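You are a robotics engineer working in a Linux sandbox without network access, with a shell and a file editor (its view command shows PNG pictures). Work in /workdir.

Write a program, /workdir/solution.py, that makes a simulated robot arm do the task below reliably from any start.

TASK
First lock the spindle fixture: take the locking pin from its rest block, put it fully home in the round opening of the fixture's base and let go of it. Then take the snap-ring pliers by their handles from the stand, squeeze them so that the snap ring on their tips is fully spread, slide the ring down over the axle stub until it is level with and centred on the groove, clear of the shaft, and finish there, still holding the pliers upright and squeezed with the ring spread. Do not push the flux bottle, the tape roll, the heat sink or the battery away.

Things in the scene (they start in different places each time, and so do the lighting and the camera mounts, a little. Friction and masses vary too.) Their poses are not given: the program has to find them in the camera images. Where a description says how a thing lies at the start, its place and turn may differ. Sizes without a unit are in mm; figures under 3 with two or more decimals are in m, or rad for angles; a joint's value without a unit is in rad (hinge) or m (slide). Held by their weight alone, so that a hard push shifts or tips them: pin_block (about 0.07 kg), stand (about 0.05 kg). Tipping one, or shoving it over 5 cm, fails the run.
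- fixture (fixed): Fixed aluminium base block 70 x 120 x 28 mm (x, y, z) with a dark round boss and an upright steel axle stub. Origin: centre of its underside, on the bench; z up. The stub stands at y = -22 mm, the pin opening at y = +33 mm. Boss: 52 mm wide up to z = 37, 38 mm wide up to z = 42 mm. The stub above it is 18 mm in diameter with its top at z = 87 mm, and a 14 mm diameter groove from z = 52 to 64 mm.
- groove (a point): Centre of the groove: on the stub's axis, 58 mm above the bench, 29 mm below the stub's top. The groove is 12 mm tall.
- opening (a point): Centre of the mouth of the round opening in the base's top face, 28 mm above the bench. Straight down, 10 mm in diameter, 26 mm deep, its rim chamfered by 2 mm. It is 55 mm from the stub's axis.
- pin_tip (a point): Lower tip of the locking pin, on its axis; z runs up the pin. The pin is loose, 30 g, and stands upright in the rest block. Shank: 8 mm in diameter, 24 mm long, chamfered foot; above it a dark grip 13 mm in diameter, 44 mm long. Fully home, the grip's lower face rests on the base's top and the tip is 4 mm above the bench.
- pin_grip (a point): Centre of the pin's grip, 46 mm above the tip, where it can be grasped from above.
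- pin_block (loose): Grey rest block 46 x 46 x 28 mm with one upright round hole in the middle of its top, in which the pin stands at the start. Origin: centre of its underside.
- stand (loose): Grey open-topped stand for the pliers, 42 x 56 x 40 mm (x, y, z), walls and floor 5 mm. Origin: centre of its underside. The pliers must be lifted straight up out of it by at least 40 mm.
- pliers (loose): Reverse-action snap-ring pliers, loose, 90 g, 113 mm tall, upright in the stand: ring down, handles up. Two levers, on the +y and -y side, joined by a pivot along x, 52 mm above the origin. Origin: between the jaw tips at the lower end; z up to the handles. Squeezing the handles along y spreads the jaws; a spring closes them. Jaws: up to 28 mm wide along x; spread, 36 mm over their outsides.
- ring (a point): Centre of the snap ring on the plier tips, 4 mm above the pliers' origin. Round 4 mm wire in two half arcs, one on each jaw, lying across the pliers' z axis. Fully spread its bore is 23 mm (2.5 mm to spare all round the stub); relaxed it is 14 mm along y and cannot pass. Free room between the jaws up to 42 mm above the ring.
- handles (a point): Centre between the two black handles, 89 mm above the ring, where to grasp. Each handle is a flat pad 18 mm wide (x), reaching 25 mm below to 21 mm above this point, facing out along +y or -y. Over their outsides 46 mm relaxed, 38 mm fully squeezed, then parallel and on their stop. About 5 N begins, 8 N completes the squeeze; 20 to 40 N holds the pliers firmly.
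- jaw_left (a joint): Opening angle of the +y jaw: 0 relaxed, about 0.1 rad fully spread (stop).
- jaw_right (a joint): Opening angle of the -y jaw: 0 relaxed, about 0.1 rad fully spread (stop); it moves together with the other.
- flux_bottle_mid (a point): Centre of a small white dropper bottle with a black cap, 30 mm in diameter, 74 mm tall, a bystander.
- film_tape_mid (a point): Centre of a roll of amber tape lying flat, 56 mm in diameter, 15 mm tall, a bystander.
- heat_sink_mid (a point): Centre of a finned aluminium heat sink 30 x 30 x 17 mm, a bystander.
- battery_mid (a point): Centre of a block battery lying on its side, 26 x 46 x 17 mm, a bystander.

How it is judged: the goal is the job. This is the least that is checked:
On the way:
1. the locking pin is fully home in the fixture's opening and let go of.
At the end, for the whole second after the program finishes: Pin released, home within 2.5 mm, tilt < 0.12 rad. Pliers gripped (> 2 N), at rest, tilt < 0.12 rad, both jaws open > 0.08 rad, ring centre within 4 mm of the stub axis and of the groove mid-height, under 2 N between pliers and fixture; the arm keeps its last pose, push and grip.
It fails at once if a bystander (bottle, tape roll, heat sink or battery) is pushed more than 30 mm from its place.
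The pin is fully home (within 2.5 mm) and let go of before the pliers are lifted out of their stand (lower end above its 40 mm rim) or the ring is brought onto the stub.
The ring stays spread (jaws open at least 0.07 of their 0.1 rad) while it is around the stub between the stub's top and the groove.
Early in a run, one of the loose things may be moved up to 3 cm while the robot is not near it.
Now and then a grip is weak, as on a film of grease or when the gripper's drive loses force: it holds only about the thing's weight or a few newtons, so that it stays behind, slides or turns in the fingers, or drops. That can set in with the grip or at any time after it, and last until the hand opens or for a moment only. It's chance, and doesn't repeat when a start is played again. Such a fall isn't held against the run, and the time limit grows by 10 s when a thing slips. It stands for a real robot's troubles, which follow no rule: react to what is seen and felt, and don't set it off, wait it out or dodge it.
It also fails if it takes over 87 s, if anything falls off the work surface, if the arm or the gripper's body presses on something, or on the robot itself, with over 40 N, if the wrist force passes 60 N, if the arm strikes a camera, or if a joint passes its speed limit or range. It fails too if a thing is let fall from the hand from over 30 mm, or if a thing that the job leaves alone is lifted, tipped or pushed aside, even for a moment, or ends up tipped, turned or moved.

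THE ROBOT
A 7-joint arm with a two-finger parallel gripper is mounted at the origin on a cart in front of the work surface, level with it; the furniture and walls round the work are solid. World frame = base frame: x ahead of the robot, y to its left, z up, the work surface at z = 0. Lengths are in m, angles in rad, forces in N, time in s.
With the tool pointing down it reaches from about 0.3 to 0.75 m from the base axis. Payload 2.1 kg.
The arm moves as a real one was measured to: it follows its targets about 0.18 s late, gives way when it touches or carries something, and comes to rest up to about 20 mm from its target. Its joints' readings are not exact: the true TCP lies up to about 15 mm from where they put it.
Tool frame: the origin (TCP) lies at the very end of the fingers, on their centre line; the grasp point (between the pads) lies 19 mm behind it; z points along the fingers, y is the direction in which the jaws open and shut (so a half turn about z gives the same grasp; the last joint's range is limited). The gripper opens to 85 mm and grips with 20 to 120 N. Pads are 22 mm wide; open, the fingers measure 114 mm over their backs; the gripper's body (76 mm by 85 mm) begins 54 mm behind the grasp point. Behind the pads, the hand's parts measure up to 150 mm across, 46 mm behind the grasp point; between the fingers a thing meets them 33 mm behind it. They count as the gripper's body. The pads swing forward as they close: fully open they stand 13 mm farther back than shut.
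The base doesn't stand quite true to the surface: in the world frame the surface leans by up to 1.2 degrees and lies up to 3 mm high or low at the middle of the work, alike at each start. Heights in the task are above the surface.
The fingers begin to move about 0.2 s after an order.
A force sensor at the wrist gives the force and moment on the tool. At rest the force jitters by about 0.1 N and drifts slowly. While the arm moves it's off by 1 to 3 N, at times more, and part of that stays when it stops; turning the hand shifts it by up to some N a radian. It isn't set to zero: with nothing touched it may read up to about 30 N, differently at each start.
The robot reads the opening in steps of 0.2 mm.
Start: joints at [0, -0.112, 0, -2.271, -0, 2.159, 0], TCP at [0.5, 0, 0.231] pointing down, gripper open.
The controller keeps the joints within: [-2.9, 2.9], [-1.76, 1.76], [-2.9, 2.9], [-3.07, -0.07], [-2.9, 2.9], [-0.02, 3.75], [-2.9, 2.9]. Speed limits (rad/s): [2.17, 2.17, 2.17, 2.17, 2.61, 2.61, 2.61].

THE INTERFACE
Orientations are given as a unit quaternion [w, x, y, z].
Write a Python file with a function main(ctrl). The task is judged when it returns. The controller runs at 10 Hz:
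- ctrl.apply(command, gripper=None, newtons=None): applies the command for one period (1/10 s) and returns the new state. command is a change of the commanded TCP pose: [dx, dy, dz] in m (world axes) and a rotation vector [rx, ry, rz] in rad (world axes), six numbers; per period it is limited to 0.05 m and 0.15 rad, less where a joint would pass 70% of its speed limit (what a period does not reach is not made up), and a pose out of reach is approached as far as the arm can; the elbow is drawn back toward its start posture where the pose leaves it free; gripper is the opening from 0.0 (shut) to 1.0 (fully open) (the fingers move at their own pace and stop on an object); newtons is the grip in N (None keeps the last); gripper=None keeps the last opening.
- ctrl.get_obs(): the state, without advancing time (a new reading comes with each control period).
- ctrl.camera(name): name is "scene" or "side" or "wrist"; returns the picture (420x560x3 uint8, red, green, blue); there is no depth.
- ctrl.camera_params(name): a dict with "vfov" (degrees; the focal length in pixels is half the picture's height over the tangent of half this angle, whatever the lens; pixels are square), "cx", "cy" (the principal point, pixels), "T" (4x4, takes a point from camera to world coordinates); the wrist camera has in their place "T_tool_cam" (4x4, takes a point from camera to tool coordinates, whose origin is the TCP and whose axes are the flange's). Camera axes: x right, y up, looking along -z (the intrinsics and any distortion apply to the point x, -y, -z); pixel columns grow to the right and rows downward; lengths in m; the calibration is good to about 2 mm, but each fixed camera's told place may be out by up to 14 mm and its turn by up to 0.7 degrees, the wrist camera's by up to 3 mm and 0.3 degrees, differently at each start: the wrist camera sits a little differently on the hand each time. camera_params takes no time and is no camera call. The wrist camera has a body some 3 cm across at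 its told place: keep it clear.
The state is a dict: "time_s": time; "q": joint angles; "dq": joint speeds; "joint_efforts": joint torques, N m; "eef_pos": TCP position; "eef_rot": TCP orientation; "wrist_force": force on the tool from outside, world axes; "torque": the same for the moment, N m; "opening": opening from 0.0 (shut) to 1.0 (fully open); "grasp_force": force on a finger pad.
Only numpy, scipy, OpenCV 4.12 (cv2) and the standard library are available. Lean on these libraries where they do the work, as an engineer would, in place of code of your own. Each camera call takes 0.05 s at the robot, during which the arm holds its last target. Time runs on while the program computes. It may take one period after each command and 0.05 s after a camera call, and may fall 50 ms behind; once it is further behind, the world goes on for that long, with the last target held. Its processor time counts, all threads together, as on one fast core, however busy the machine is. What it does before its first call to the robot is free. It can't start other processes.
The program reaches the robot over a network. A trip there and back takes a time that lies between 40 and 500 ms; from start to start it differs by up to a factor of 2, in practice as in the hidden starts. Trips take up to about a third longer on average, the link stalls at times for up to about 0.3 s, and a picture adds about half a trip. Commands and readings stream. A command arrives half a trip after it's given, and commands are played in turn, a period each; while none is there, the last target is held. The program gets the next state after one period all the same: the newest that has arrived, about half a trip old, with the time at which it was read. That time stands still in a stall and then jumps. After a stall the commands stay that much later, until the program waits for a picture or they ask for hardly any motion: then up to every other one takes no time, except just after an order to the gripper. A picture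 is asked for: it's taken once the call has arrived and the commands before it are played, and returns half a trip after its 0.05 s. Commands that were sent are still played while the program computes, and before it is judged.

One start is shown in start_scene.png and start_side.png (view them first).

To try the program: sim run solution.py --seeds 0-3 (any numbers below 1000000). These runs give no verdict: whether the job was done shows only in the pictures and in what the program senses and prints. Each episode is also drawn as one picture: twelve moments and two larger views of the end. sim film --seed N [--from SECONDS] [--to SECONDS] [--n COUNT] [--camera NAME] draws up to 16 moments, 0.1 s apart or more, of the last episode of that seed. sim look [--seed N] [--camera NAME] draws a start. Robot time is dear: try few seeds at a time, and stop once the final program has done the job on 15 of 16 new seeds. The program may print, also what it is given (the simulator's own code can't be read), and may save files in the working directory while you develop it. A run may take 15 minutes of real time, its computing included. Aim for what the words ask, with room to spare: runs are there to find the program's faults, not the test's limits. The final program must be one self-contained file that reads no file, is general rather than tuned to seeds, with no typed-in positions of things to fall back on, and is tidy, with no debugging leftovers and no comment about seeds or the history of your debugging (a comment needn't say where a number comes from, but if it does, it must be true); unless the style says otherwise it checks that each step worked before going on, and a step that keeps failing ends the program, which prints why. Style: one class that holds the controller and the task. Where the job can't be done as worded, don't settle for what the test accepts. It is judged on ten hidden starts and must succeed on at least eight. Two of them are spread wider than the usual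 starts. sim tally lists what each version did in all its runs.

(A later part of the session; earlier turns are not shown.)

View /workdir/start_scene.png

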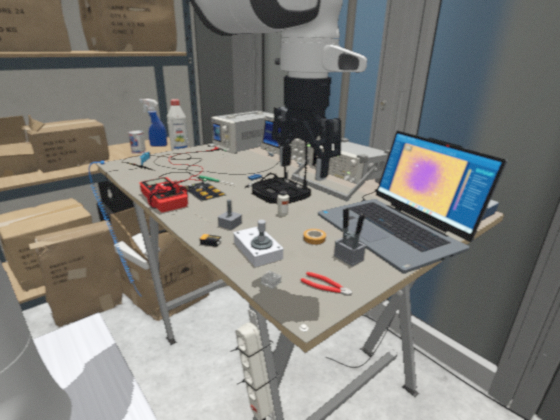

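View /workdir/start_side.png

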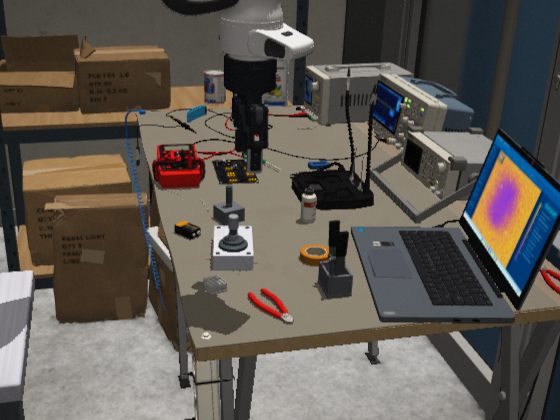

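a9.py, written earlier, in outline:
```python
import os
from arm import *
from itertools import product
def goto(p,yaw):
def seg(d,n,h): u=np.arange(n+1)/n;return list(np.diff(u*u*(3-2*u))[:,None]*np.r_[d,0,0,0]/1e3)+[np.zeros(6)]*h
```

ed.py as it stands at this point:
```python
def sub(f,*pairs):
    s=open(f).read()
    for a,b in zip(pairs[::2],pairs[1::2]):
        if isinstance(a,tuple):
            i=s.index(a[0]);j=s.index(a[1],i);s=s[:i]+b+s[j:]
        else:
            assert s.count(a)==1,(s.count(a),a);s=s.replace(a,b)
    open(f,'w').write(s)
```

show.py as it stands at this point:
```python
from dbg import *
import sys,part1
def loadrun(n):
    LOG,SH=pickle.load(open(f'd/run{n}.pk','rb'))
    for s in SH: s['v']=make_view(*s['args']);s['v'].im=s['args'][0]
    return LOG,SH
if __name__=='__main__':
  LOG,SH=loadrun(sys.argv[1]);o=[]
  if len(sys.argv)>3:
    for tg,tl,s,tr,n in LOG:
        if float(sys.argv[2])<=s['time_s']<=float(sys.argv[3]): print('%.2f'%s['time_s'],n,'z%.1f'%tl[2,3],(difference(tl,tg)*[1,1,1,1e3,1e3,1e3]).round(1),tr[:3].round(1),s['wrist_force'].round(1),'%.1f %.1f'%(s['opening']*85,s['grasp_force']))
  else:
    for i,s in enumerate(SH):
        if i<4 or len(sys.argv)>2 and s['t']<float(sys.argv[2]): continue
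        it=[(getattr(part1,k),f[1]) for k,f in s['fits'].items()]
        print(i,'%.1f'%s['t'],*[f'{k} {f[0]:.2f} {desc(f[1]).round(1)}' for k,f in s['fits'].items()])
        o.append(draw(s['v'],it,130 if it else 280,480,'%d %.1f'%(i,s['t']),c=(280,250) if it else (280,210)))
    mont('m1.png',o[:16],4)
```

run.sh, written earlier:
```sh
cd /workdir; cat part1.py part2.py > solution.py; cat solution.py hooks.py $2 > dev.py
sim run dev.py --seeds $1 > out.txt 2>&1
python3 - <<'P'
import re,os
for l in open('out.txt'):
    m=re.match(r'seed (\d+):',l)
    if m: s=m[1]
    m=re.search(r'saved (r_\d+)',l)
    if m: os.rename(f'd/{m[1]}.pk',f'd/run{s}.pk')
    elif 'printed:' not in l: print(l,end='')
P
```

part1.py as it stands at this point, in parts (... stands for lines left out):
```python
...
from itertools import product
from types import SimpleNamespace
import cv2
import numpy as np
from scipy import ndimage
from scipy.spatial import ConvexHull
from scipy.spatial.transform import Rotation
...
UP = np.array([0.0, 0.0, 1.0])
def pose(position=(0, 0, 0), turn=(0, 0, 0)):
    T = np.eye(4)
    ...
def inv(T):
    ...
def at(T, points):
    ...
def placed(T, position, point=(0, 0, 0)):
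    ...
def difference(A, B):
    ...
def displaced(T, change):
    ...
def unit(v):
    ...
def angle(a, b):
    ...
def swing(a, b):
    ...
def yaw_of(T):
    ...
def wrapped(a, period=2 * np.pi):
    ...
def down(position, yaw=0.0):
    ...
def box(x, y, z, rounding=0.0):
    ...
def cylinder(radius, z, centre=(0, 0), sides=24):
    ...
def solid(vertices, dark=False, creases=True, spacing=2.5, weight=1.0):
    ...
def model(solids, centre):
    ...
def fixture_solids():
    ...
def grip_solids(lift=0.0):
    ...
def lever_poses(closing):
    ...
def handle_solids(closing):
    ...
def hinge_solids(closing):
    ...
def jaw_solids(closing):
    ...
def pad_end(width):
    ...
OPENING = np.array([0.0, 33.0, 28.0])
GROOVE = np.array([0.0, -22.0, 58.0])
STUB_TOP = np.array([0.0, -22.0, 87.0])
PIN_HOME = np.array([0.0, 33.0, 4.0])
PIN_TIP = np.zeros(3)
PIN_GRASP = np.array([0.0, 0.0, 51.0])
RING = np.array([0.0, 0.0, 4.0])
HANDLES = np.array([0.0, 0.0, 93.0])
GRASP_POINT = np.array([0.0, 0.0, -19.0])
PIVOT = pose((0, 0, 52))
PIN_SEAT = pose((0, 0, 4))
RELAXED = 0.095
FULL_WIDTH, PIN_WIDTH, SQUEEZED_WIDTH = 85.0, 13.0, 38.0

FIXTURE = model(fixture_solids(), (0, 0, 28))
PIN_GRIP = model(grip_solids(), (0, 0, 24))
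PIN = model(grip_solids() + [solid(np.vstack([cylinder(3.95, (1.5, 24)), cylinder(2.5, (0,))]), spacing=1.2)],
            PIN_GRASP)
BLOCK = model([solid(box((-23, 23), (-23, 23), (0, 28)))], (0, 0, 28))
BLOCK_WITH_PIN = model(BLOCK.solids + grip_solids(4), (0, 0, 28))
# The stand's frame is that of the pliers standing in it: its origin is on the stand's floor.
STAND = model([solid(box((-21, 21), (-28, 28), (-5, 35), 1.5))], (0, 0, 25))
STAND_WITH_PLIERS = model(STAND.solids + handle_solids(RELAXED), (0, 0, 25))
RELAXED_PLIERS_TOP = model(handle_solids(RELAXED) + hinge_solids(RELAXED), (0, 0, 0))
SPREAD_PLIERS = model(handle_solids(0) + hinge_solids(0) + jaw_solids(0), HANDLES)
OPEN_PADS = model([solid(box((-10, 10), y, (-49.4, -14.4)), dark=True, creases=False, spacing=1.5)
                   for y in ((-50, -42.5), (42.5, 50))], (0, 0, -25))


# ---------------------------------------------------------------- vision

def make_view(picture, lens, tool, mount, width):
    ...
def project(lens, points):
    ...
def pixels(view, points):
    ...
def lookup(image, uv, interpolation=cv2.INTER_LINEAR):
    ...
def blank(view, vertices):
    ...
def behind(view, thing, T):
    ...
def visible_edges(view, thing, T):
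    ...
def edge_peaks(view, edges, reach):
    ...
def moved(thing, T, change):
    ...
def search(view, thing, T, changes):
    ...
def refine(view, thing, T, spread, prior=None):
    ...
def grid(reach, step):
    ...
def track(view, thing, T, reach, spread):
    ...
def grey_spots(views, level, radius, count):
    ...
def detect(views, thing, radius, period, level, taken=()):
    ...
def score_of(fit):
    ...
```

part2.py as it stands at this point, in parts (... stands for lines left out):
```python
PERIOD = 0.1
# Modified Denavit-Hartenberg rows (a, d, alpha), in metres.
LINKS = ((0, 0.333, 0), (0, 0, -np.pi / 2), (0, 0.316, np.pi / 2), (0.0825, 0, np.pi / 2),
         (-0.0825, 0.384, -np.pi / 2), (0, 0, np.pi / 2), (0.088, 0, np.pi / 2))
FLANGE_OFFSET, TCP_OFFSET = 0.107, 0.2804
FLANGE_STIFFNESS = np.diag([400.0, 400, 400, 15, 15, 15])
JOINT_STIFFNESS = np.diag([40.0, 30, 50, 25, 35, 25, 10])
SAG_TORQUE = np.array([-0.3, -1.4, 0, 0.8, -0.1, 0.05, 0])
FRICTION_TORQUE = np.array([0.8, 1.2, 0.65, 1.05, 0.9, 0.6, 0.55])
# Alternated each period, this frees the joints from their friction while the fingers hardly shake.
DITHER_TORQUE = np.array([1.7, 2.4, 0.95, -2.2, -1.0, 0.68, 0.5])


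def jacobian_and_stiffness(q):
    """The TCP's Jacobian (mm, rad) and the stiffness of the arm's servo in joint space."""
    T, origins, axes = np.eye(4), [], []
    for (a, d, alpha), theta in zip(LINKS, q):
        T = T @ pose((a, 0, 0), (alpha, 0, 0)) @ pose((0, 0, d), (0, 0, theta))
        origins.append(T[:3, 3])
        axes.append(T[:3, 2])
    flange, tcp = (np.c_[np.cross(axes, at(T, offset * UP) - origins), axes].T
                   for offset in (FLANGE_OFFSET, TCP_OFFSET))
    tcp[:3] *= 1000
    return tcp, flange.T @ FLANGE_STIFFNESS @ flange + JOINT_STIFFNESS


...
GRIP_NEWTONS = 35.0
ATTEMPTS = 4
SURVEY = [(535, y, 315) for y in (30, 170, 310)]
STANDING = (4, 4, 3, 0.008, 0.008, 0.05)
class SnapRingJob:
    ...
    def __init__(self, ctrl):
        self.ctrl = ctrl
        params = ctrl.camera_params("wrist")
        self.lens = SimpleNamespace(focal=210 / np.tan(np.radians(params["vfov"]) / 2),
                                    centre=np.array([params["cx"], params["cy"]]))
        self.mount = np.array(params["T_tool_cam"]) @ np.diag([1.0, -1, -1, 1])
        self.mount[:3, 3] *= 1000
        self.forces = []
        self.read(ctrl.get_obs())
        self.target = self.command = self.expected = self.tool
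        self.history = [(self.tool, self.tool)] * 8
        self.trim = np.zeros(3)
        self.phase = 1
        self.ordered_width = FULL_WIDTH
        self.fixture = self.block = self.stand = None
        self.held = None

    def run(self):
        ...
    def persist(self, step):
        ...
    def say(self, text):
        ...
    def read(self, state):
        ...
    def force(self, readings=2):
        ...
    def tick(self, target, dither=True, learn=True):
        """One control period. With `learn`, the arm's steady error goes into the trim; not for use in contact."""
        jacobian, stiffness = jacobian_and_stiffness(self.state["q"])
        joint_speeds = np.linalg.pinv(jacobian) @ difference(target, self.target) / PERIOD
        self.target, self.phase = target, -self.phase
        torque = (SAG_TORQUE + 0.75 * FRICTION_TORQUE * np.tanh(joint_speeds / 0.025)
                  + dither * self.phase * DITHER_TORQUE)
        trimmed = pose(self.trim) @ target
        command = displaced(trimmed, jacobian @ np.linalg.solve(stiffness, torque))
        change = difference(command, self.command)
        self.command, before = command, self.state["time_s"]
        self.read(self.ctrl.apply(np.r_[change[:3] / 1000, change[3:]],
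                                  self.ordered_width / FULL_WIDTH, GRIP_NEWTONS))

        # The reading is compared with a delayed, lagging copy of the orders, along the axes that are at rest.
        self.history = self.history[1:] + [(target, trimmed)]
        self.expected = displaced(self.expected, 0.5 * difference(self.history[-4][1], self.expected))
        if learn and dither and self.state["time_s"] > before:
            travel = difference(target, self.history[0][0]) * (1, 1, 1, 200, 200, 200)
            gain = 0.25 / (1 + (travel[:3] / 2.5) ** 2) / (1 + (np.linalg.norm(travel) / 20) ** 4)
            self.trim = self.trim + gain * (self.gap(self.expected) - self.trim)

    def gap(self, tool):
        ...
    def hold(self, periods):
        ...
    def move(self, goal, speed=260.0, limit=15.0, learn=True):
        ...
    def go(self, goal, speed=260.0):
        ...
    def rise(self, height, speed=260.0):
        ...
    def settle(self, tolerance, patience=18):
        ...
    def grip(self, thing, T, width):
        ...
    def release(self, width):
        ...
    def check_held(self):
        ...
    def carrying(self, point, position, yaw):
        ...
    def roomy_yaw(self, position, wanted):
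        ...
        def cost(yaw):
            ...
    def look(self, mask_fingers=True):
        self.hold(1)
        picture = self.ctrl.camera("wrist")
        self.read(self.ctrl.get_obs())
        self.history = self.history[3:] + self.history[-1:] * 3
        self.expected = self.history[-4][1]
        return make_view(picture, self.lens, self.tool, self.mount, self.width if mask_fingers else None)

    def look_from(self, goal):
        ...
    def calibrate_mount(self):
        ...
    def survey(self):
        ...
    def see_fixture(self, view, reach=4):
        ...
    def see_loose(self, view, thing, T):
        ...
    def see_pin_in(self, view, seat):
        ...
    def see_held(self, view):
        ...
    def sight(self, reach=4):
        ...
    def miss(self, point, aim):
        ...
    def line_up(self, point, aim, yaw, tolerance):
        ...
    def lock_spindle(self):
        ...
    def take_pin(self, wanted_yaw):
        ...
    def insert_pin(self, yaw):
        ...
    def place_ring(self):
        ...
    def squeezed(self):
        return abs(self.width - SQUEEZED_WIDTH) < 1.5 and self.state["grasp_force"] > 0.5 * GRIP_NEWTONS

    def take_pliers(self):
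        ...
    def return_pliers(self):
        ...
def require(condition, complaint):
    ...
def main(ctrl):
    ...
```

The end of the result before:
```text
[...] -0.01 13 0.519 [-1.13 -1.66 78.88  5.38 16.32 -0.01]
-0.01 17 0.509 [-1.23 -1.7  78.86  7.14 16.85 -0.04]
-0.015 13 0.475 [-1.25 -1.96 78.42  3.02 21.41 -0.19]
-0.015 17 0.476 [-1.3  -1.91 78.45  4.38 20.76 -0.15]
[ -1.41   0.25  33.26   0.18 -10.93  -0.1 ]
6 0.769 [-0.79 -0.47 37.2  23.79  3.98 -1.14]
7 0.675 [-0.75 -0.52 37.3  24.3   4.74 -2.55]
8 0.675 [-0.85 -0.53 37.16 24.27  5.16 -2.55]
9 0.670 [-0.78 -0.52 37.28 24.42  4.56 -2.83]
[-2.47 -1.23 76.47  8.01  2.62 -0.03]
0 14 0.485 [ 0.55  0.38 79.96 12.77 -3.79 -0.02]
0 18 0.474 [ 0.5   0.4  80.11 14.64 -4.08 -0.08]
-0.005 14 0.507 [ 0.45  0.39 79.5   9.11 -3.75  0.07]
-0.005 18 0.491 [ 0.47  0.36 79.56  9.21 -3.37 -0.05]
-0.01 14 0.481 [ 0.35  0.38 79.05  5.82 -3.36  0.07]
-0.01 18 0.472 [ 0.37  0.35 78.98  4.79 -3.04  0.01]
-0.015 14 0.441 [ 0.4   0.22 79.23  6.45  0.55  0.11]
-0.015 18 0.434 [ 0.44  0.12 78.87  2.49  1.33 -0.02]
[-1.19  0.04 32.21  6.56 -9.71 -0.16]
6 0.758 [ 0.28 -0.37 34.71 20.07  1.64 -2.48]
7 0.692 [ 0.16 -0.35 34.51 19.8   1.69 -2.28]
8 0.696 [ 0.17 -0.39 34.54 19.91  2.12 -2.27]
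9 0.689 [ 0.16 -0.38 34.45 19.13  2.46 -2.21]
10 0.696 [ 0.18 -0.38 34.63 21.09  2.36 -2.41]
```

```bash
cd /workdir; cat > a11.py <<'E'
from a9 import *
import sys
F=np.array([.78,1.28,.6,1.1,.88,.7,.6])
ds=seg([0,0,-50],9,16)+seg([2,-1.5,1.5],2,12)+seg([0,0,-36],20,10)
SC=[]
for k,(p,y,L) in enumerate((([.46,.25,.24],0,.07),([.62,.1,.24],.3,.07),([.5,.05,.13],1.4,.03),([.6,.28,.13],1,.03),([.51,.03,.24],0,.07),([.55,.15,.24],-.3,.07))):
    Q=[goto(p,y)]
    for d in ds:Q.append(ikstep(Q[-1],d))
    SC.append((Q,[mats(q) for q in Q],[jac(q,fk(q)[:3,3]+fk(q)[:3,2]*L) for q in Q],F*(1+.08*rng.standard_normal(7)),rng.standard_normal(7)*[.25,.45,.15,.3,.08,.08,.03],[2,3,4,2,3,3][k]))
def ev(X):
    out=[]
    for Q,Ms,Js,f,b,dl in SC:
        q=np.tile(Q[0],(len(X),1));v=q*0;lam=q*0;qa=q.copy();E=[];H=[q]*8;I=np.zeros((len(X),3));P=I*0;ep=I*0
        for i in range(len(ds)):
            dq=(Q[i+1]-Q[i])*10;J=Js[i+1];Jp=np.linalg.pinv(J)
            tau=(-1)**i*X[:,:7]*F*(1 if i else .5)+X[:,7:8]*F*np.tanh(dq/X[:,8:9])
            qb=Q[i+1]+tau@(Jp@J@np.linalg.inv(Ms[i][1])).T+(I+P)@Jp[:,:3].T
            q,v,lam,o=period(q,v,lam,qa,qb,f,b,.075,Ms[i],10);qa=qb;H.append(q)
            g=lambda k:Q[max(0,i+1-k)]
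            e=((g(4)+g(5))/2-H[-1-dl])@J[:3].T;tr=J[:3]@(g(0)-g(7))*1e3
            w=1/(1+(tr/2.5)**2)/(1+(np.linalg.norm(tr)/25)**4);em=w*(e+ep)/2;ep=e
            I=I+X[:,10:11]*em;P=X[:,9:10]*em
            E.append((np.array(o)-Q[i+1])@J[:3].T*1e3)
        E=np.array(E);n=lambda a:np.linalg.norm(a,axis=-1);m=lambda i:E[i-1:i+1].mean((0,1))
        out.append(np.c_[n(m(15)),n(m(20)),n(m(24)),n(m(33)),n(m(38)),n(E[42:,...,:2]).max((0,1)),n(m(66)),n(E[37:39]-m(38)).max((0,1))])
    return np.mean(out,0)
W=np.array([.5,.7,.7,1,1,1.5,.5,2.5])
Cs=[np.linalg.pinv(s[2][30])@s[2][30]@np.linalg.inv(s[1][30][1]) for s in SC]
amp=lambda X:np.max([abs(X[:,:7]*F@C.T) for C in Cs],0)
cur=np.r_[np.array([1.7,2.4,.95,-2.2,-1,.68,.5])/F,.75,.025,0,.15]
mu=np.r_[np.array(eval(sys.argv[1]))*[2.2,2.4,1.5,2,1.2,1.3,1],.7,.03,.4,.1];sd=np.r_[np.full(7,.5),.2,.01,.3,.05]
for it in range(14):
    X=mu+sd*rng.standard_normal((200,11));X[:,8]=abs(X[:,8]);R=ev(X);o=np.argsort(R@W+100*np.maximum(amp(X)-.048,0).sum(1))[:25];mu=X[o].mean(0);sd=X[o].std(0)*1.15
print(sys.argv[1],mu[:7]*F,mu[7:]*100,ev(np.array([mu,cur])),amp(mu[None])*1e3,[np.linalg.norm((s[2][30]@C@(mu[:7]*F))[3:]).round(3) for s,C in zip(SC,Cs)][:2])
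E
for s in 1,1,1,1,-1,-1,1 1,1,1,-1,-1,1,1 1,1,1,-1,-1,-1,1 1,1,1,1,-1,1,1; do python3 a11.py $s & done; wait
```

```text
1,1,1,1,-1,-1,1 [ 0.27  2.    0.99  1.38 -1.04 -0.77  0.27] [113.44   5.51  72.97  10.95] [[1.04 0.74 0.45 0.46 0.31 0.88 0.39 0.12]
 [1.25 0.97 0.58 0.48 0.63 1.22 0.73 0.58]] [[10.39 34.62  7.07 48.44 24.81 32.31 23.71]] [np.float64(0.03), np.float64(0.026)]
1,1,1,-1,-1,1,1 [ 0.48  2.03  1.   -1.91 -1.06  0.83  0.39] [73.88  6.09 79.5  10.91] [[1.06 0.45 0.27 0.48 0.41 1.08 0.55 0.27]
 [1.25 0.97 0.58 0.48 0.63 1.22 0.73 0.58]] [[12.31 12.65  8.47 20.56 26.25 42.01 30.39]] [np.float64(0.024), np.float64(0.025)]
1,1,1,1,-1,1,1 [ 0.58  2.62  1.03  1.29 -1.09  0.85  0.48] [88.88  5.18 79.47 12.39] [[0.99 0.52 0.25 0.44 0.36 1.5  0.29 0.3 ]
 [1.25 0.97 0.58 0.48 0.63 1.22 0.73 0.58]] [[14.27 44.77  9.61 40.49 27.62 21.88 35.19]] [np.float64(0.024), np.float64(0.026)]
1,1,1,-1,-1,-1,1 [ 0.69  2.21  0.71 -1.67 -0.89 -0.78  0.48] [63.39  4.25 95.56  9.89] [[1.29 0.39 0.27 0.62 0.57 1.51 0.71 0.31]
 [1.25 0.97 0.58 0.48 0.63 1.22 0.73 0.58]] [[13.59 13.05  9.39  2.47 23.34  8.64 33.87]] [np.float64(0.029), np.float64(0.028)]
```

```bash
cd /workdir; python3 - <<'E'
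from ed import sub
sub('part1.py','RELAXED = 0.095','RELAXED, SPREAD = 0.095, -0.006','handle_solids(0) + hinge_solids(0) + jaw_solids(0)','handle_solids(SPREAD) + hinge_solids(SPREAD) + jaw_solids(SPREAD)')
sub('part2.py',('SAG_TORQUE =','def jacobian'),'''SAG_TORQUE = np.array([-0.45, -1.1, 0.1, 0.8, -0.2, 0, 0.05])
FRICTION_TORQUE = np.array([0.8, 1.3, 0.6, 1.1, 0.9, 0.7, 0.6])
# Alternated each period, this frees the joints from their friction while the fingers hardly shake.
DITHER_TORQUE = np.array([0.4, 2.05, 1.0, 1.35, -1.05, -0.77, 0.3])


''','0.75 * FRICTION_TORQUE * np.tanh(joint_speeds / 0.025)\n                  + dither * self.phase','FRICTION_TORQUE * np.tanh(joint_speeds / 0.05)\n                  + self.shake * self.phase',
'        self.target, self.phase = target, -self.phase\n','        self.target, self.phase = target, -self.phase\n        self.shake = np.clip(self.shake + dither - 0.5, 0, 1)\n',
('        trimmed = pose','        change = diff'),'''        command = displaced(pose(self.trim + self.push) @ target, jacobian @ np.linalg.solve(stiffness, torque))
''',('        # The reading is compared','    def gap'),'''        # Proportional and integral feedback on the lag behind an earlier target, along the axes that are at rest.
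        self.history = self.history[1:] + [target]
        travel = difference(target, self.history[0]) * (1, 1, 1, 200, 200, 200)
        trust = learn * dither / (1 + (travel[:3] / 2.5) ** 2) / (1 + (np.linalg.norm(travel) / 25) ** 4)
        error = np.clip((self.gap(self.history[-5]) + self.gap(self.history[-6])) / 2, -5, 5)
        self.push = 0.7 * trust * (error + self.error) / 2
        self.trim = self.trim + 0.14 * self.push * (self.state["time_s"] > before)
        self.error = error

''','self.target = self.command = self.expected = self.tool','self.target = self.command = self.tool','[(self.tool, self.tool)] * 8','[self.tool] * 8',
'self.trim = np.zeros(3)','self.trim = self.push = self.error = np.zeros(3)','self.phase = 1','self.phase, self.shake = 1, 0.0',
'        self.expected = self.history[-4][1]\n','','        self.hold(1)\n','        self.hold(2)\n',
'abs(self.width - SQUEEZED_WIDTH) < 1.5','-3 < self.width - SQUEEZED_WIDTH < 0.5')
E
cat > touch.py <<'E'
def _ins(self,yaw):
    SnapRingJob.insert_pin(self,yaw);self.hold(4);self.sight();print('pin pressed');self.miss(PIN_TIP,PIN_HOME)
def _pr(self):
    SnapRingJob.place_ring(self);self.say('touch test');rest=self.force(4)
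    for i in range(60):
        self.tick(pose(-.5*UP)@self.target,learn=False)
        if self.force(4)[2]-rest[2]>2.5:break
    self.miss(RING,GROOVE);self.sight();self.miss(RING,GROOVE);print(self.force(2)-rest)
Dev.insert_pin=_ins;Dev.place_ring=_pr
E
bash run.sh 3-4 touch.py;  python3 show.py 3 36 50
```

```text
seed 3: ran (53.54 s, 1.0 s of it while the program computed)
  peaks (forces smoothed over 0.04 s; joint_speed as a share of its limit): {'wrist_N': 6.29, 'joint_speed': 0.41}
       miss 20.8 [ 0.4 -1.2  0.2] {'PIN': 0.69, 'FIXTURE': 0.66} [ 0.4 -0.3 32.6 11.9  1.6 -1.4]
       miss 22.0 [ 0.2  0.  -0.1] {'PIN': 0.69, 'FIXTURE': 0.65} [ 0.5 -0.4 32.8 13.6  1.7 -1.9]
       miss 25.3 [ 0.6  1.7 -2.8] {'PIN': 0.69, 'FIXTURE': 0.65} [ 0.5 -0.4 32.8 13.6  1.7 -1.9]
    pin pressed
       miss 26.4 [-0.4  0.6 -2.2] {'PIN': 0.6, 'FIXTURE': 0.63} [ 0.6 -0.5 33.  13.8  4.2 -2.3]
    [ 28.9 s] the pin is home and let go of
       miss 42.1 [ 0.1 -1.6 -0.6] {'SPREAD_P': 0.47, 'FIXTURE': 0.74} [-1.  -2.3 79.1  9.1 22.5 -0.1]
       miss 43.5 [ 0.1 -0.2 -0.5] {'SPREAD_P': 0.48, 'FIXTURE': 0.74} [-0.9 -2.3 79.4 10.8 22.5 -0.2]
       miss 47.2 [ 0.  -0.5 -0.3] {'SPREAD_P': 0.45, 'FIXTURE': 0.73} [-0.8 -2.4 79.7 12.  22.9 -0.1]
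    [ 47.6 s] touch test
       miss 51.4 [  1.4  -0.  -14.3] {'SPREAD_P': 0.45, 'FIXTURE': 0.73} [-0.8 -2.4 79.7 12.  22.9 -0.1]
       miss 52.0 [  1.9  -0.4 -14.4] {'SPREAD_P': 0.44, 'FIXTURE': 0.73} [-1.  -2.3 80.  15.9 21.9  0.1]
    [-0.4  0.3  3.6]
    [ 52.0 s] done: the pin is home and the spread ring is held at the groove
    grip [(13.8, 35, 11.9), (26.9, 15, 12.5), (26.9, 0, 26.4), (35.9, 7, 40.9), (36.0, 39, 36.3)]
seed 4: ran (55.86 s, 0.9 s of it while the program computed)
  peaks (forces smoothed over 0.04 s; joint_speed as a share of its limit): {'wrist_N': 5.55, 'joint_speed': 0.36}
       miss 19.9 [ 1.4 -0.9 -0.2] {'PIN': 0.65, 'FIXTURE': 0.74} [-1.  -0.2 33.  10.  -0.4 -1.1]
       miss 21.7 [-0.3  0.5 -0.5] {'PIN': 0.68, 'FIXTURE': 0.74} [-0.8 -0.2 33.3 11.6 -0.  -1.6]
       miss 25.3 [ 0.7  1.9 -3.2] {'PIN': 0.68, 'FIXTURE': 0.74} [-0.8 -0.2 33.3 11.6 -0.  -1.6]
    pin pressed
       miss 26.4 [-0.2  0.8 -3. ] {'PIN': 0.62, 'FIXTURE': 0.71} [-0.6 -0.4 33.7 11.6  2.9 -2. ]
    [ 28.9 s] the pin is home and let go of
       miss 42.4 [ 1.2 -0.7 -1.1] {'SPREAD_P': 0.5, 'FIXTURE': 0.8} [-1.7 -1.  78.7 12.6 10.  -0.1]
       miss 44.8 [ 0.4 -0.4 -0.4] {'SPREAD_P': 0.51, 'FIXTURE': 0.8} [-1.6 -1.  79.1 14.4 10.  -0.1]
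       miss 48.5 [ 0.9 -0.7 -0.3] {'SPREAD_P': 0.48, 'FIXTURE': 0.79} [-1.5 -1.  79.3 13.4  9.5  0. ]
       miss 49.6 [ 0.5 -0.3 -0.4] {'SPREAD_P': 0.48, 'FIXTURE': 0.79} [-1.6 -1.1 79.4 15.3 10.1 -0. ]
    [ 50.0 s] touch test
       miss 53.9 [  0.8   1.5 -14. ] {'SPREAD_P': 0.48, 'FIXTURE': 0.79} [-1.6 -1.1 79.4 15.3 10.1 -0. ]
       miss 54.5 [  1.3   1.4 -14.1] {'SPREAD_P': 0.45, 'FIXTURE': 0.79} [-1.6 -1.  79.5 16.5  9.8 -0.1]
    [-0.3  0.2  3.1]
    [ 54.5 s] done: the pin is home and the spread ring is held at the groove
    grip [(13.1, 28, 12.1), (13.1, 35, 11.9), (26.8, 0, 13.4), (36.0, 5, 40.9), (36.1, 38, 36.3)]
seed 3 drawn, picture: /workdir/pics/film_20_3.png
seed 4 drawn, picture: /workdir/pics/film_20_4.png
2 run
36.02 take_pliers/grip z96.0 [ 2.2  0.7  3.4 -1.8 -7.2  2.5] [0.5 0.2 0.7] [ 4.  -0.3  2.1] 36.3 39.5
36.12 take_pliers/move z96.0 [ 2.1  0.5  1.9 -1.6 -7.4  1.8] [0.2 0.1 0.4] [3.2 0.8 1. ] 36.3 39.8
36.22 take_pliers/move z96.0 [ 2.2  0.2 -2.2 -1.6 -6.8  1.9] [-0.   0.1  0.4] [ 3.8 -0.2  1.2] 36.3 39.5
36.31 take_pliers/move z96.1 [ 2.1 -0.1 -8.2 -1.4 -6.9  1.5] [-0.3  0.1  0.4] [3.5 0.6 0.3] 36.3 39.8
36.42 take_pliers/move z96.1 [  1.3  -0.2 -15.2  -1.   -2.8   1.5] [-0.4  0.1  0.4] [ 3.6 -0.1 -0.3] 36.3 39.6
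36.52 take_pliers/move z96.8 [  0.5  -0.4 -22.   -0.6  -1.8   1.2] [-0.5  0.   0.4] [ 3.4 -0.1 -1. ] 36.3 39.6
36.62 take_pliers/move z98.7 [ -1.3  -0.6 -27.3   0.2   7.    0.6] [-0.4  0.   0.4] [ 2.4  0.1 -0.9] 36.3 39.6
36.72 take_pliers/move z103.2 [ -1.   -0.6 -28.7   0.2   4.9   0.2] [-0.4  0.   0.4] [ 3.   0.4 -1.3] 36.3 39.6
36.81 take_pliers/move z110.0 [ -1.7  -0.6 -26.1   0.1   8.7   0.2] [-0.4  0.   0.4] [ 2.9 -0.  -0.8] 36.3 39.6
36.90 take_pliers/move z117.3 [ -0.9  -0.2 -20.3  -0.1   6.4   0.3] [-0.4  0.   0.4] [ 3.3  0.1 -0.9] 36.3 39.6
37.02 rise/move z126.9 [ -1.3  -0.  -16.9  -0.7   7.4   0.3] [-0.4  0.   0.4] [ 3.5 -0.2 -0.4] 36.3 39.6
37.11 rise/move z132.6 [ -0.4   0.3 -26.   -1.    3.    0.2] [-0.4  0.   0.4] [ 4.5 -0.3 -0.9] 36.3 39.6
37.21 rise/move z137.0 [ -0.4   0.2 -39.2  -1.4   2.6  -0. ] [-0.4  0.   0.4] [ 3.4  0.1 -0.2] 36.3 39.6
37.32 rise/move z139.2 [ -0.2   0.5 -51.8  -1.5   4.    0.7] [-0.4  0.   0.4] [ 4.8  0.8 -0.8] 36.3 39.6
37.41 rise/move z144.6 [ -1.    0.  -52.6  -1.8   5.6  -0.5] [-0.4  0.   0.4] [ 4.2  0.3 -1.5] 36.3 39.6
37.52 go/move z158.0 [ -2.1  -6.1 -39.6  -2.8  10.9  -1.8] [-0.4  0.   0.4] [ 4.3  0.  -0.6] 36.3 39.6
37.62 go/move z175.0 [ -3.5 -21.2 -23.3  -5.   11.3  -2.9] [-0.4  0.   0.4] [ 4.1 -0.3 -0.7] 36.3 39.6
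37.71 go/move z189.6 [ -6.2 -41.5  -9.9  -7.5   7.9  -3.9] [-0.4  0.   0.4] [ 3.6 -0.5  0.9] 36.3 39.6
37.82 go/move z199.0 [ -8.6 -61.5  -1.8 -10.6  -1.5  -1.8] [-0.4  0.   0.4] [ 3.7 -1.   0.9] 36.3 39.6
37.91 go/move z200.1 [-10.6 -75.2  -1.8 -12.3  -3.2  -2.3] [-0.4  0.   0.4] [ 3.9 -0.8 -1.3] 36.3 39.6
38.02 go/move z199.8 [-11.7 -74.7  -2.9 -12.6  -1.7  -3.5] [-0.4  0.   0.4] [ 4.6 -1.7  0. ] 36.3 39.6
38.12 go/move z200.0 [-11.  -59.6  -3.  -11.2  -2.   -3.3] [-0.4  0.   0.4] [ 3.9  0.2 -2.4] 36.3 39.6
38.21 place_ring/settle z201.2 [ -9.3 -38.5  -1.8 -10.7  -3.7  -1.7] [-0.4  0.   0.4] [ 4.9  0.4 -0.9] 36.3 39.6
38.31 place_ring/settle z203.0 [ -7.2 -17.7   0.  -10.9  -6.8   0.5] [-0.4  0.   0.4] [ 3.3  2.3 -0.4] 36.3 39.6
38.42 place_ring/settle z204.1 [ -5.2  -2.7   1.1 -10.5 -10.1   3.2] [-0.4  0.   0.4] [ 3.9  2.4 -0.7] 36.3 39.6
38.52 place_ring/settle z204.1 [ -5.2   1.3   1.1 -10.  -10.3   8.7] [-0.4  0.   0.3] [ 3.4  0.7 -0.3] 36.3 39.6
38.62 place_ring/settle z203.6 [-4.8  0.9  0.6 -9.8 -6.1  7.7] [-0.3  0.   0.3] [ 3.6 -0.4 -0.2] 36.3 39.6
38.72 place_ring/settle z203.0 [-4.4  0.1 -0.  -7.6 -4.8  3.7] [0.1 0.  0.3] [ 3.7  0.3 -0.8] 36.3 39.6
38.81 place_ring/settle z202.9 [-4.  -0.7 -0.1 -7.5 -3.5  2.1] [0.5 0.1 0.3] [ 3.3 -0.3 -0.6] 36.3 39.6
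38.90 place_ring/settle z202.7 [-3.6 -0.9 -0.3 -6.5 -3.1  0.7] [0.8 0.3 0.3] [ 2.8  0.3 -0.5] 36.3 39.6
39.01 look/hold z202.6 [-3.3 -1.2 -0.4 -6.1 -2.2 -0.4] [0.8 0.3 0.3] [ 3.  -0.2 -0.6] 36.3 39.6
39.11 look/hold z202.3 [-2.7 -1.3 -0.7 -5.3 -2.1 -1.4] [0.8 0.3 0.3] [ 4.   0.5 -0. ] 36.3 39.6
39.56 line_up/move z202.3 [ 0.1 -0.3  4.8  1.7 -0.2 -1.7] [0.8 0.3 0.3] [ 3.6  0.  -0.3] 36.3 39.6
39.65 line_up/move z202.3 [ 1.7  1.8 14.9 13.5  2.2 -1.6] [0.8 0.3 0.3] [ 3.6  0.4 -0.5] 36.3 39.6
39.76 line_up/move z202.3 [ 2.6  2.9 20.4 19.8  3.5 -1.4] [0.8 0.3 0.3] [ 3.5 -0.  -0.4] 36.3 39.6
39.85 line_up/settle z201.4 [ 2.7  2.7 19.5 18.3  2.3 -1. ] [0.8 0.3 0.3] [ 3.1  0.1 -0.3] 36.3 39.6
39.95 line_up/settle z196.2 [ 3.   0.8 14.4  8.7 -2.7 -2.3] [0.8 0.3 0.3] [ 3.6 -0.  -0.2] 36.3 39.6
40.06 line_up/settle z186.9 [ 1.7 -0.6  5.  -0.3 -2.9 -2.1] [0.8 0.4 0.3] [ 3.5 -0.3 -1.6] 36.3 39.6
40.16 line_up/settle z181.1 [-0.3 -0.2 -0.8 -1.2  6.6 -0.1] [0.8 0.4 0.3] [ 2.7 -0.6 -1.9] 36.3 39.6
40.25 line_up/settle z180.1 [-0.5 -0.4 -1.8 -0.8  6.1 -0.4] [0.9 0.4 0.3] [ 3.4  0.  -0.6] 36.3 39.6
40.36 line_up/settle z180.1 [-0.3 -0.5 -1.7 -1.   5.4 -0.3] [1.  0.5 0.3] [ 3.9 -0.  -0.7] 36.3 39.6
40.46 line_up/settle z180.3 [-0.2 -0.2 -1.6 -0.8  3.9  0.2] [1.  0.5 0.5] [ 3.8 -0.2 -0.5] 36.3 39.6
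40.55 line_up/settle z180.3 [-0.  -0.2 -1.6 -1.1  4.   0.5] [1.1 0.6 0.6] [ 3.4 -0.4 -0.9] 36.3 39.6
40.66 line_up/settle z180.4 [ 0.1 -0.1 -1.5 -0.9  2.8  0.7] [1.1 0.6 0.8] [ 3.7 -0.2 -0.5] 36.3 39.6
40.75 line_up/settle z180.4 [ 0.3 -0.3 -1.5 -1.3  3.2  0.8] [1.1 0.6 0.9] [ 3.2 -0.4 -0.7] 36.3 39.6
40.84 line_up/settle z180.5 [ 0.5  0.1 -1.4 -1.2  2.7  1.3] [1.1 0.6 1.1] [ 3.9  0.6 -0.5] 36.3 39.6
40.95 line_up/settle z180.9 [ 0.7 -0.3 -1.  -1.3  2.3  0.8] [1.  0.7 1.2] [ 3.7 -0.4 -0.6] 36.3 39.6
41.06 line_up/settle z181.1 [ 0.7 -0.1 -0.8 -1.2  1.8  1. ] [1.  0.7 1.3] [ 3.2  0.1 -0.7] 36.3 39.6
41.14 line_up/settle z181.3 [ 0.8 -0.4 -0.6 -1.3  1.7  0.6] [0.9 0.7 1.4] [ 3.4 -0.3 -0.3] 36.3 39.6
41.26 line_up/settle z181.4 [ 0.8 -0.1 -0.5 -1.2  1.6  1. ] [0.9 0.7 1.4] [ 3.6 -0.1 -0.9] 36.3 39.6
41.36 line_up/settle z181.5 [ 0.8 -0.3 -0.4 -1.4  1.8  0.8] [0.8 0.8 1.4] [ 4.1 -0.5 -0.9] 36.3 39.6
41.44 line_up/settle z181.6 [ 0.8  0.  -0.3 -1.3  1.6  1.3] [0.7 0.8 1.5] [ 3.9  0.1 -0.9] 36.3 39.6
41.56 line_up/settle z181.7 [ 0.7 -0.2 -0.2 -1.5  1.8  1.1] [0.7 0.8 1.5] [ 3.8  0.1 -0.6] 36.3 39.6
41.66 look/hold z181.8 [ 0.6  0.  -0.1 -1.3  1.4  1.3] [0.7 0.8 1.5] [ 3.6  0.3 -0.7] 36.3 39.6
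41.76 look/hold z181.8 [ 0.5 -0.1 -0.1 -1.5  1.8  1.2] [0.7 0.8 1.5] [ 3.6 -0.4 -0.7] 36.3 39.6
42.22 line_up/move z182.0 [ 0.4 -1.5 -0.6 -2.   2.1  1.1] [0.6 0.8 1.5] [ 3.6 -0.1 -0.8] 36.3 39.6
42.32 line_up/settle z181.9 [ 0.4 -1.7 -0.6 -2.   2.1  0.9] [0.6 0.8 1.5] [ 3.7  0.1 -0.9] 36.3 39.6
42.42 line_up/settle z182.0 [ 0.4 -1.7 -0.6 -2.   2.1  0.8] [0.6 0.9 1.5] [ 3.8 -0.2 -0.6] 36.3 39.6
42.51 line_up/settle z182.0 [ 0.4 -1.  -0.6 -1.9  2.1  2.1] [0.6 0.8 1.5] [ 3.8 -0.7 -0.9] 36.3 39.6
42.62 line_up/settle z182.1 [ 0.3 -0.3 -0.5 -1.6  1.5  3.1] [0.5 0.8 1.5] [ 3.1  0.  -0.6] 36.3 39.6
42.72 line_up/settle z182.1 [ 0.3 -0.2 -0.5 -1.7  2.   3.5] [0.5 0.8 1.5] [ 3.7 -0.  -0.7] 36.3 39.6
42.82 line_up/settle z182.2 [ 0.2 -0.  -0.3 -1.3  1.1  3.3] [0.5 0.8 1.6] [ 4.   0.  -0.9] 36.3 39.6
42.92 line_up/settle z182.3 [ 0.2 -0.3 -0.3 -1.4  1.5  2.9] [0.5 0.9 1.6] [ 3.7  0.1 -1. ] 36.3 39.6
43.02 look/hold z182.3 [ 0.1 -0.3 -0.2 -1.3  1.1  2.8] [0.5 0.9 1.6] [ 3.4  0.  -0.8] 36.3 39.6
43.12 look/hold z182.3 [ 0.2 -0.4 -0.2 -1.4  1.5  2.6] [0.5 0.9 1.6] [ 3.6 -0.1 -0.5] 36.3 39.6
43.55 place_ring/move z182.5 [ 0.1  0.   0.2 -1.2  1.   3.2] [0.5 0.9 1.6] [ 3.6  0.1 -0.6] 36.3 39.6
43.67 place_ring/move z182.5 [ 0.1 -0.2  0.9 -1.2  1.1  2.9] [0.5 0.9 1.6] [ 3.6 -0.3 -0.5] 36.3 39.6
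43.76 place_ring/move z182.5 [ 0.1 -0.2  2.  -1.2  1.1  2.8] [0.5 0.9 1.6] [ 3.5 -0.1 -0.7] 36.3 39.6
43.87 place_ring/move z182.5 [ 0.   0.1  3.4 -1.2  1.3  3.4] [0.5 1.  1.6] [ 3.5  0.1 -0.6] 36.3 39.6
43.96 place_ring/move z182.4 [ 0.4 -0.   5.1 -0.8 -0.6  2.9] [0.5 1.  1.6] [ 3.4 -0.3 -0.5] 36.3 39.6
44.07 place_ring/move z181.6 [ 0.3 -0.1  6.3 -1.   0.7  3.1] [0.5 1.  1.6] [ 3.6 -0.  -0.8] 36.3 39.6
44.17 place_ring/move z180.6 [ 0.7  0.1  7.5 -0.4 -2.5  3.3] [0.4 1.  1.6] [ 4.1  0.2 -0.9] 36.3 39.6
44.25 place_ring/move z179.3 [ 0.4  0.1  8.6 -0.9 -0.5  3.9] [0.3 1.  1.6] [ 4.1 -0.   0. ] 36.3 39.6
44.37 place_ring/move z177.0 [ 0.6  0.2  8.8 -0.1 -3.4  4.1] [0.3 1.  1.6] [ 4.2  0.2 -0.6] 36.3 39.6
44.47 place_ring/move z174.8 [ 0.2  0.2  9.2 -0.6 -0.2  4.9] [0.2 1.  1.6] [ 3.8  0.6 -0.5] 36.3 39.6
44.56 place_ring/move z172.6 [ 0.4  0.3  9.6  0.2 -3.2  5. ] [0.2 1.  1.6] [ 3.6  0.1 -0.5] 36.3 39.6
44.67 place_ring/move z169.8 [-0.   0.1  9.5 -1.2 -0.4  5.9] [0.1 1.  1.6] [ 4.1 -0.3 -0.5] 36.3 39.6
44.77 place_ring/move z167.0 [ 0.   0.4  9.2 -0.4 -2.   6.2] [0.1 1.  1.6] [ 3.6 -0.4  0.1] 36.3 39.6
44.87 place_ring/move z164.8 [-0.2  0.2  9.3 -0.7 -1.2  6.4] [0.1 1.  1.6] [ 4.7 -0.4 -0. ] 36.3 39.6
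44.96 place_ring/move z162.4 [-0.2  0.3  9.2 -0.1 -1.8  6.5] [0.1 1.  1.6] [ 3.1 -0.1 -0.5] 36.3 39.6
45.07 place_ring/move z160.0 [-0.4  0.2  8.8 -0.3 -1.7  6.8] [0.1 1.  1.6] [ 4.5 -0.3  0.1] 36.3 39.6
45.17 place_ring/move z157.5 [-0.3  0.2  8.   0.4 -2.9  6.9] [0.1 1.  1.6] [ 3.5 -0.  -0.5] 36.3 39.6
45.27 place_ring/move z155.4 [-0.5  0.2  7.4 -0.  -2.   7.2] [0.1 1.  1.6] [ 4.6  0.1 -0.2] 36.3 39.6
45.37 place_ring/move z153.0 [-0.5  0.2  6.1  0.6 -2.8  7.2] [0.2 1.  1.7] [ 3.5  0.  -0.2] 36.3 39.6
45.47 place_ring/move z151.4 [-0.6  0.2  5.1  0.2 -2.   7.5] [0.2 1.  1.7] [ 3.8 -0.   0.2] 36.3 39.6
45.57 place_ring/move z149.5 [-0.7  0.2  3.5  0.7 -2.2  7.5] [0.2 1.  1.7] [ 3.5 -0.5 -0.3] 36.3 39.6
45.67 line_up/move z148.5 [-0.6  0.2  2.5  0.4 -1.8  7.9] [0.3 1.  1.7] [ 3.9 -0.3 -0. ] 36.3 39.6
45.77 line_up/settle z147.5 [-0.9  0.1  1.5  0.7 -1.3  7.7] [0.3 1.  1.7] [ 3.5 -0.6 -0.2] 36.3 39.6
45.87 line_up/settle z147.2 [-0.8  0.2  1.2  0.4 -0.7  8. ] [0.4 0.9 1.7] [ 3.8 -0.2 -0.2] 36.3 39.6
45.96 line_up/settle z147.0 [-0.8  0.1  1.   0.6 -0.5  7.8] [0.5 0.9 1.6] [ 3.7  0.1 -0.5] 36.3 39.6
46.07 line_up/settle z146.9 [-0.7  0.1  0.9  0.3  0.2  8.1] [0.6 0.9 1.5] [ 3.5  0.1 -0.5] 36.3 39.6
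46.17 line_up/settle z146.8 [-0.6  0.1  0.8  0.5  0.1  7.7] [0.6 0.9 1.5] [ 3.3 -0.2 -0.8] 36.3 39.6
46.27 line_up/settle z146.7 [-0.5  0.1  0.7  0.3  0.7  8. ] [0.7 0.9 1.4] [ 3.4 -0.1 -0.6] 36.3 39.6
46.36 line_up/settle z146.6 [-0.4  0.1  0.6  0.5  0.5  7.7] [0.7 0.9 1.3] [ 3.7  0.4 -0.6] 36.3 39.6
46.47 line_up/settle z146.5 [-0.3  0.1  0.5  0.3  1.   8. ] [0.8 0.9 1.3] [ 3.9 -0.2 -0.6] 36.3 39.6
46.57 line_up/settle z146.4 [-0.2  0.   0.4  0.4  0.8  7.7] [0.8 0.9 1.2] [ 3.5 -0.3 -0.9] 36.3 39.6
46.67 line_up/settle z146.2 [-0.1  0.1  0.2  0.2  1.3  8. ] [0.8 0.8 1.2] [ 3.6  0.1 -0.9] 36.3 39.6
46.76 look/hold z146.1 [-0.1  0.   0.1  0.4  1.1  7.8] [0.8 0.8 1.2] [ 3.8  0.3 -0.5] 36.3 39.6
46.87 look/hold z146.0 [0.  0.  0.  0.2 1.5 8. ] [0.8 0.8 1.2] [ 3.9  0.2 -0.6] 36.3 39.6
47.32 place_ring/hold z146.0 [ 0.1 -0.   0.   0.5  1.   7.7] [0.8 0.8 1.2] [ 3.7  0.2 -0.8] 36.3 39.6
47.41 place_ring/hold z146.0 [ 0.1 -0.  -0.   0.4  1.1  7.7] [0.8 0.8 1.2] [ 3.8  0.2 -0.7] 36.3 39.6
47.52 place_ring/hold z146.0 [ 0.1 -0.   0.   0.4  1.   7.7] [0.8 0.8 1.2] [ 3.7  0.1 -0.5] 36.3 39.6
47.62 place_ring/hold z146.0 [0.1 0.  0.  0.5 1.  7.7] [0.8 0.8 1.2] [ 3.7 -0.1 -0.7] 36.3 39.6
47.72 persist/_pr z146.0 [ 0.1 -0.   0.5  0.4  1.1  7.7] [0.8 0.8 1.2] [ 3.8  0.2 -0.4] 36.3 39.6
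47.81 persist/_pr z146.0 [ 0.1 -0.   1.   0.5  1.   7.7] [0.8 0.8 1.2] [ 3.5 -0.  -0.8] 36.3 39.6
47.91 persist/_pr z146.0 [ 0.1 -0.1  1.5  0.4  1.   7.4] [0.8 0.8 1.2] [ 3.8 -0.  -0.6] 36.3 39.6
48.01 persist/_pr z145.9 [0.  0.  1.9 0.4 1.2 7.8] [0.8 0.8 1.2] [ 3.4  0.1 -1. ] 36.3 39.6
48.12 persist/_pr z145.9 [ 0.3 -0.2  2.4  0.6 -0.6  7.3] [0.8 0.8 1.2] [ 3.4  0.1 -0.6] 36.3 39.6
48.22 persist/_pr z145.5 [ 0.4 -0.4  2.5  0.4  0.   7.1] [0.8 0.8 1.2] [ 4.1  0.2 -0.4] 36.3 39.6
48.32 persist/_pr z145.0 [ 0.3 -0.2  2.5  0.6 -0.5  7.4] [0.8 0.8 1.2] [ 3.5  0.2 -0.3] 36.3 39.6
48.42 persist/_pr z144.5 [ 0.3 -0.2  2.5  0.4  0.3  7.7] [0.8 0.8 1.2] [ 4.3  0.3 -0.4] 36.3 39.6
48.52 persist/_pr z144.0 [ 0.2 -0.1  2.5  0.6 -0.3  7.8] [0.8 0.8 1.2] [ 3.4  0.3 -0.3] 36.3 39.6
48.62 persist/_pr z143.5 [ 0.2 -0.1  2.5  0.5  0.5  8. ] [0.8 0.8 1.2] [ 3.8  0.3 -0.3] 36.3 39.6
48.72 persist/_pr z143.0 [ 0.1 -0.1  2.5  0.7 -0.2  7.9] [0.8 0.8 1.2] [ 3.1  0.5 -0.5] 36.3 39.6
48.80 persist/_pr z142.7 [ 0.2 -0.1  2.7  0.5  0.3  8.1] [0.8 0.8 1.2] [ 3.6  0.1 -0.3] 36.3 39.6
48.91 persist/_pr z142.0 [ 0.  -0.1  2.5  0.7  0.1  8.2] [0.8 0.8 1.2] [ 3.8  0.  -0.4] 36.3 39.6
49.02 persist/_pr z141.5 [0.1 0.  2.5 0.5 0.6 8.5] [0.8 0.8 1.2] [ 4.2  0.1 -0.7] 36.3 39.6
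49.10 persist/_pr z141.1 [-0.  -0.   2.6  0.7  0.4  8.3] [0.8 0.8 1.2] [ 3.4 -0.1 -0.7] 36.3 39.6
49.22 persist/_pr z140.6 [0.1 0.  2.6 0.5 0.7 8.6] [0.8 0.8 1.2] [ 4.1  0.1 -0.6] 36.3 39.6
49.31 persist/_pr z140.1 [-0.  -0.   2.6  0.7  0.2  8.4] [0.8 0.8 1.2] [ 3.6 -0.2  0. ] 36.3 39.6
49.41 persist/_pr z139.7 [0.1 0.  2.7 0.5 0.5 8.7] [0.8 0.8 1.2] [ 4.5  0.3 -0. ] 36.3 39.6
49.51 persist/_pr z139.1 [-0.  -0.   2.6  0.7  0.1  8.6] [0.8 0.8 1.2] [ 3.6  0.1 -0.1] 36.3 39.6
49.62 persist/_pr z138.6 [0.1 0.1 2.6 0.5 0.7 8.9] [0.8 0.8 1.2] [ 4.1  0.2 -0.3] 36.3 39.6
49.72 persist/_pr z138.1 [ 0.   0.   2.6  0.7 -0.   8.8] [0.8 0.8 1.2] [ 3.5 -0.3 -0.1] 36.3 39.6
49.82 persist/_pr z137.6 [0.  0.1 2.6 0.5 0.7 9. ] [0.8 0.8 1.2] [ 4.2  0.1 -0.2] 36.3 39.6
49.92 persist/_pr z137.1 [-0.   0.   2.6  0.8 -0.1  8.9] [0.8 0.8 1.2] [ 3.5 -0.4 -0.1] 36.3 39.6
```

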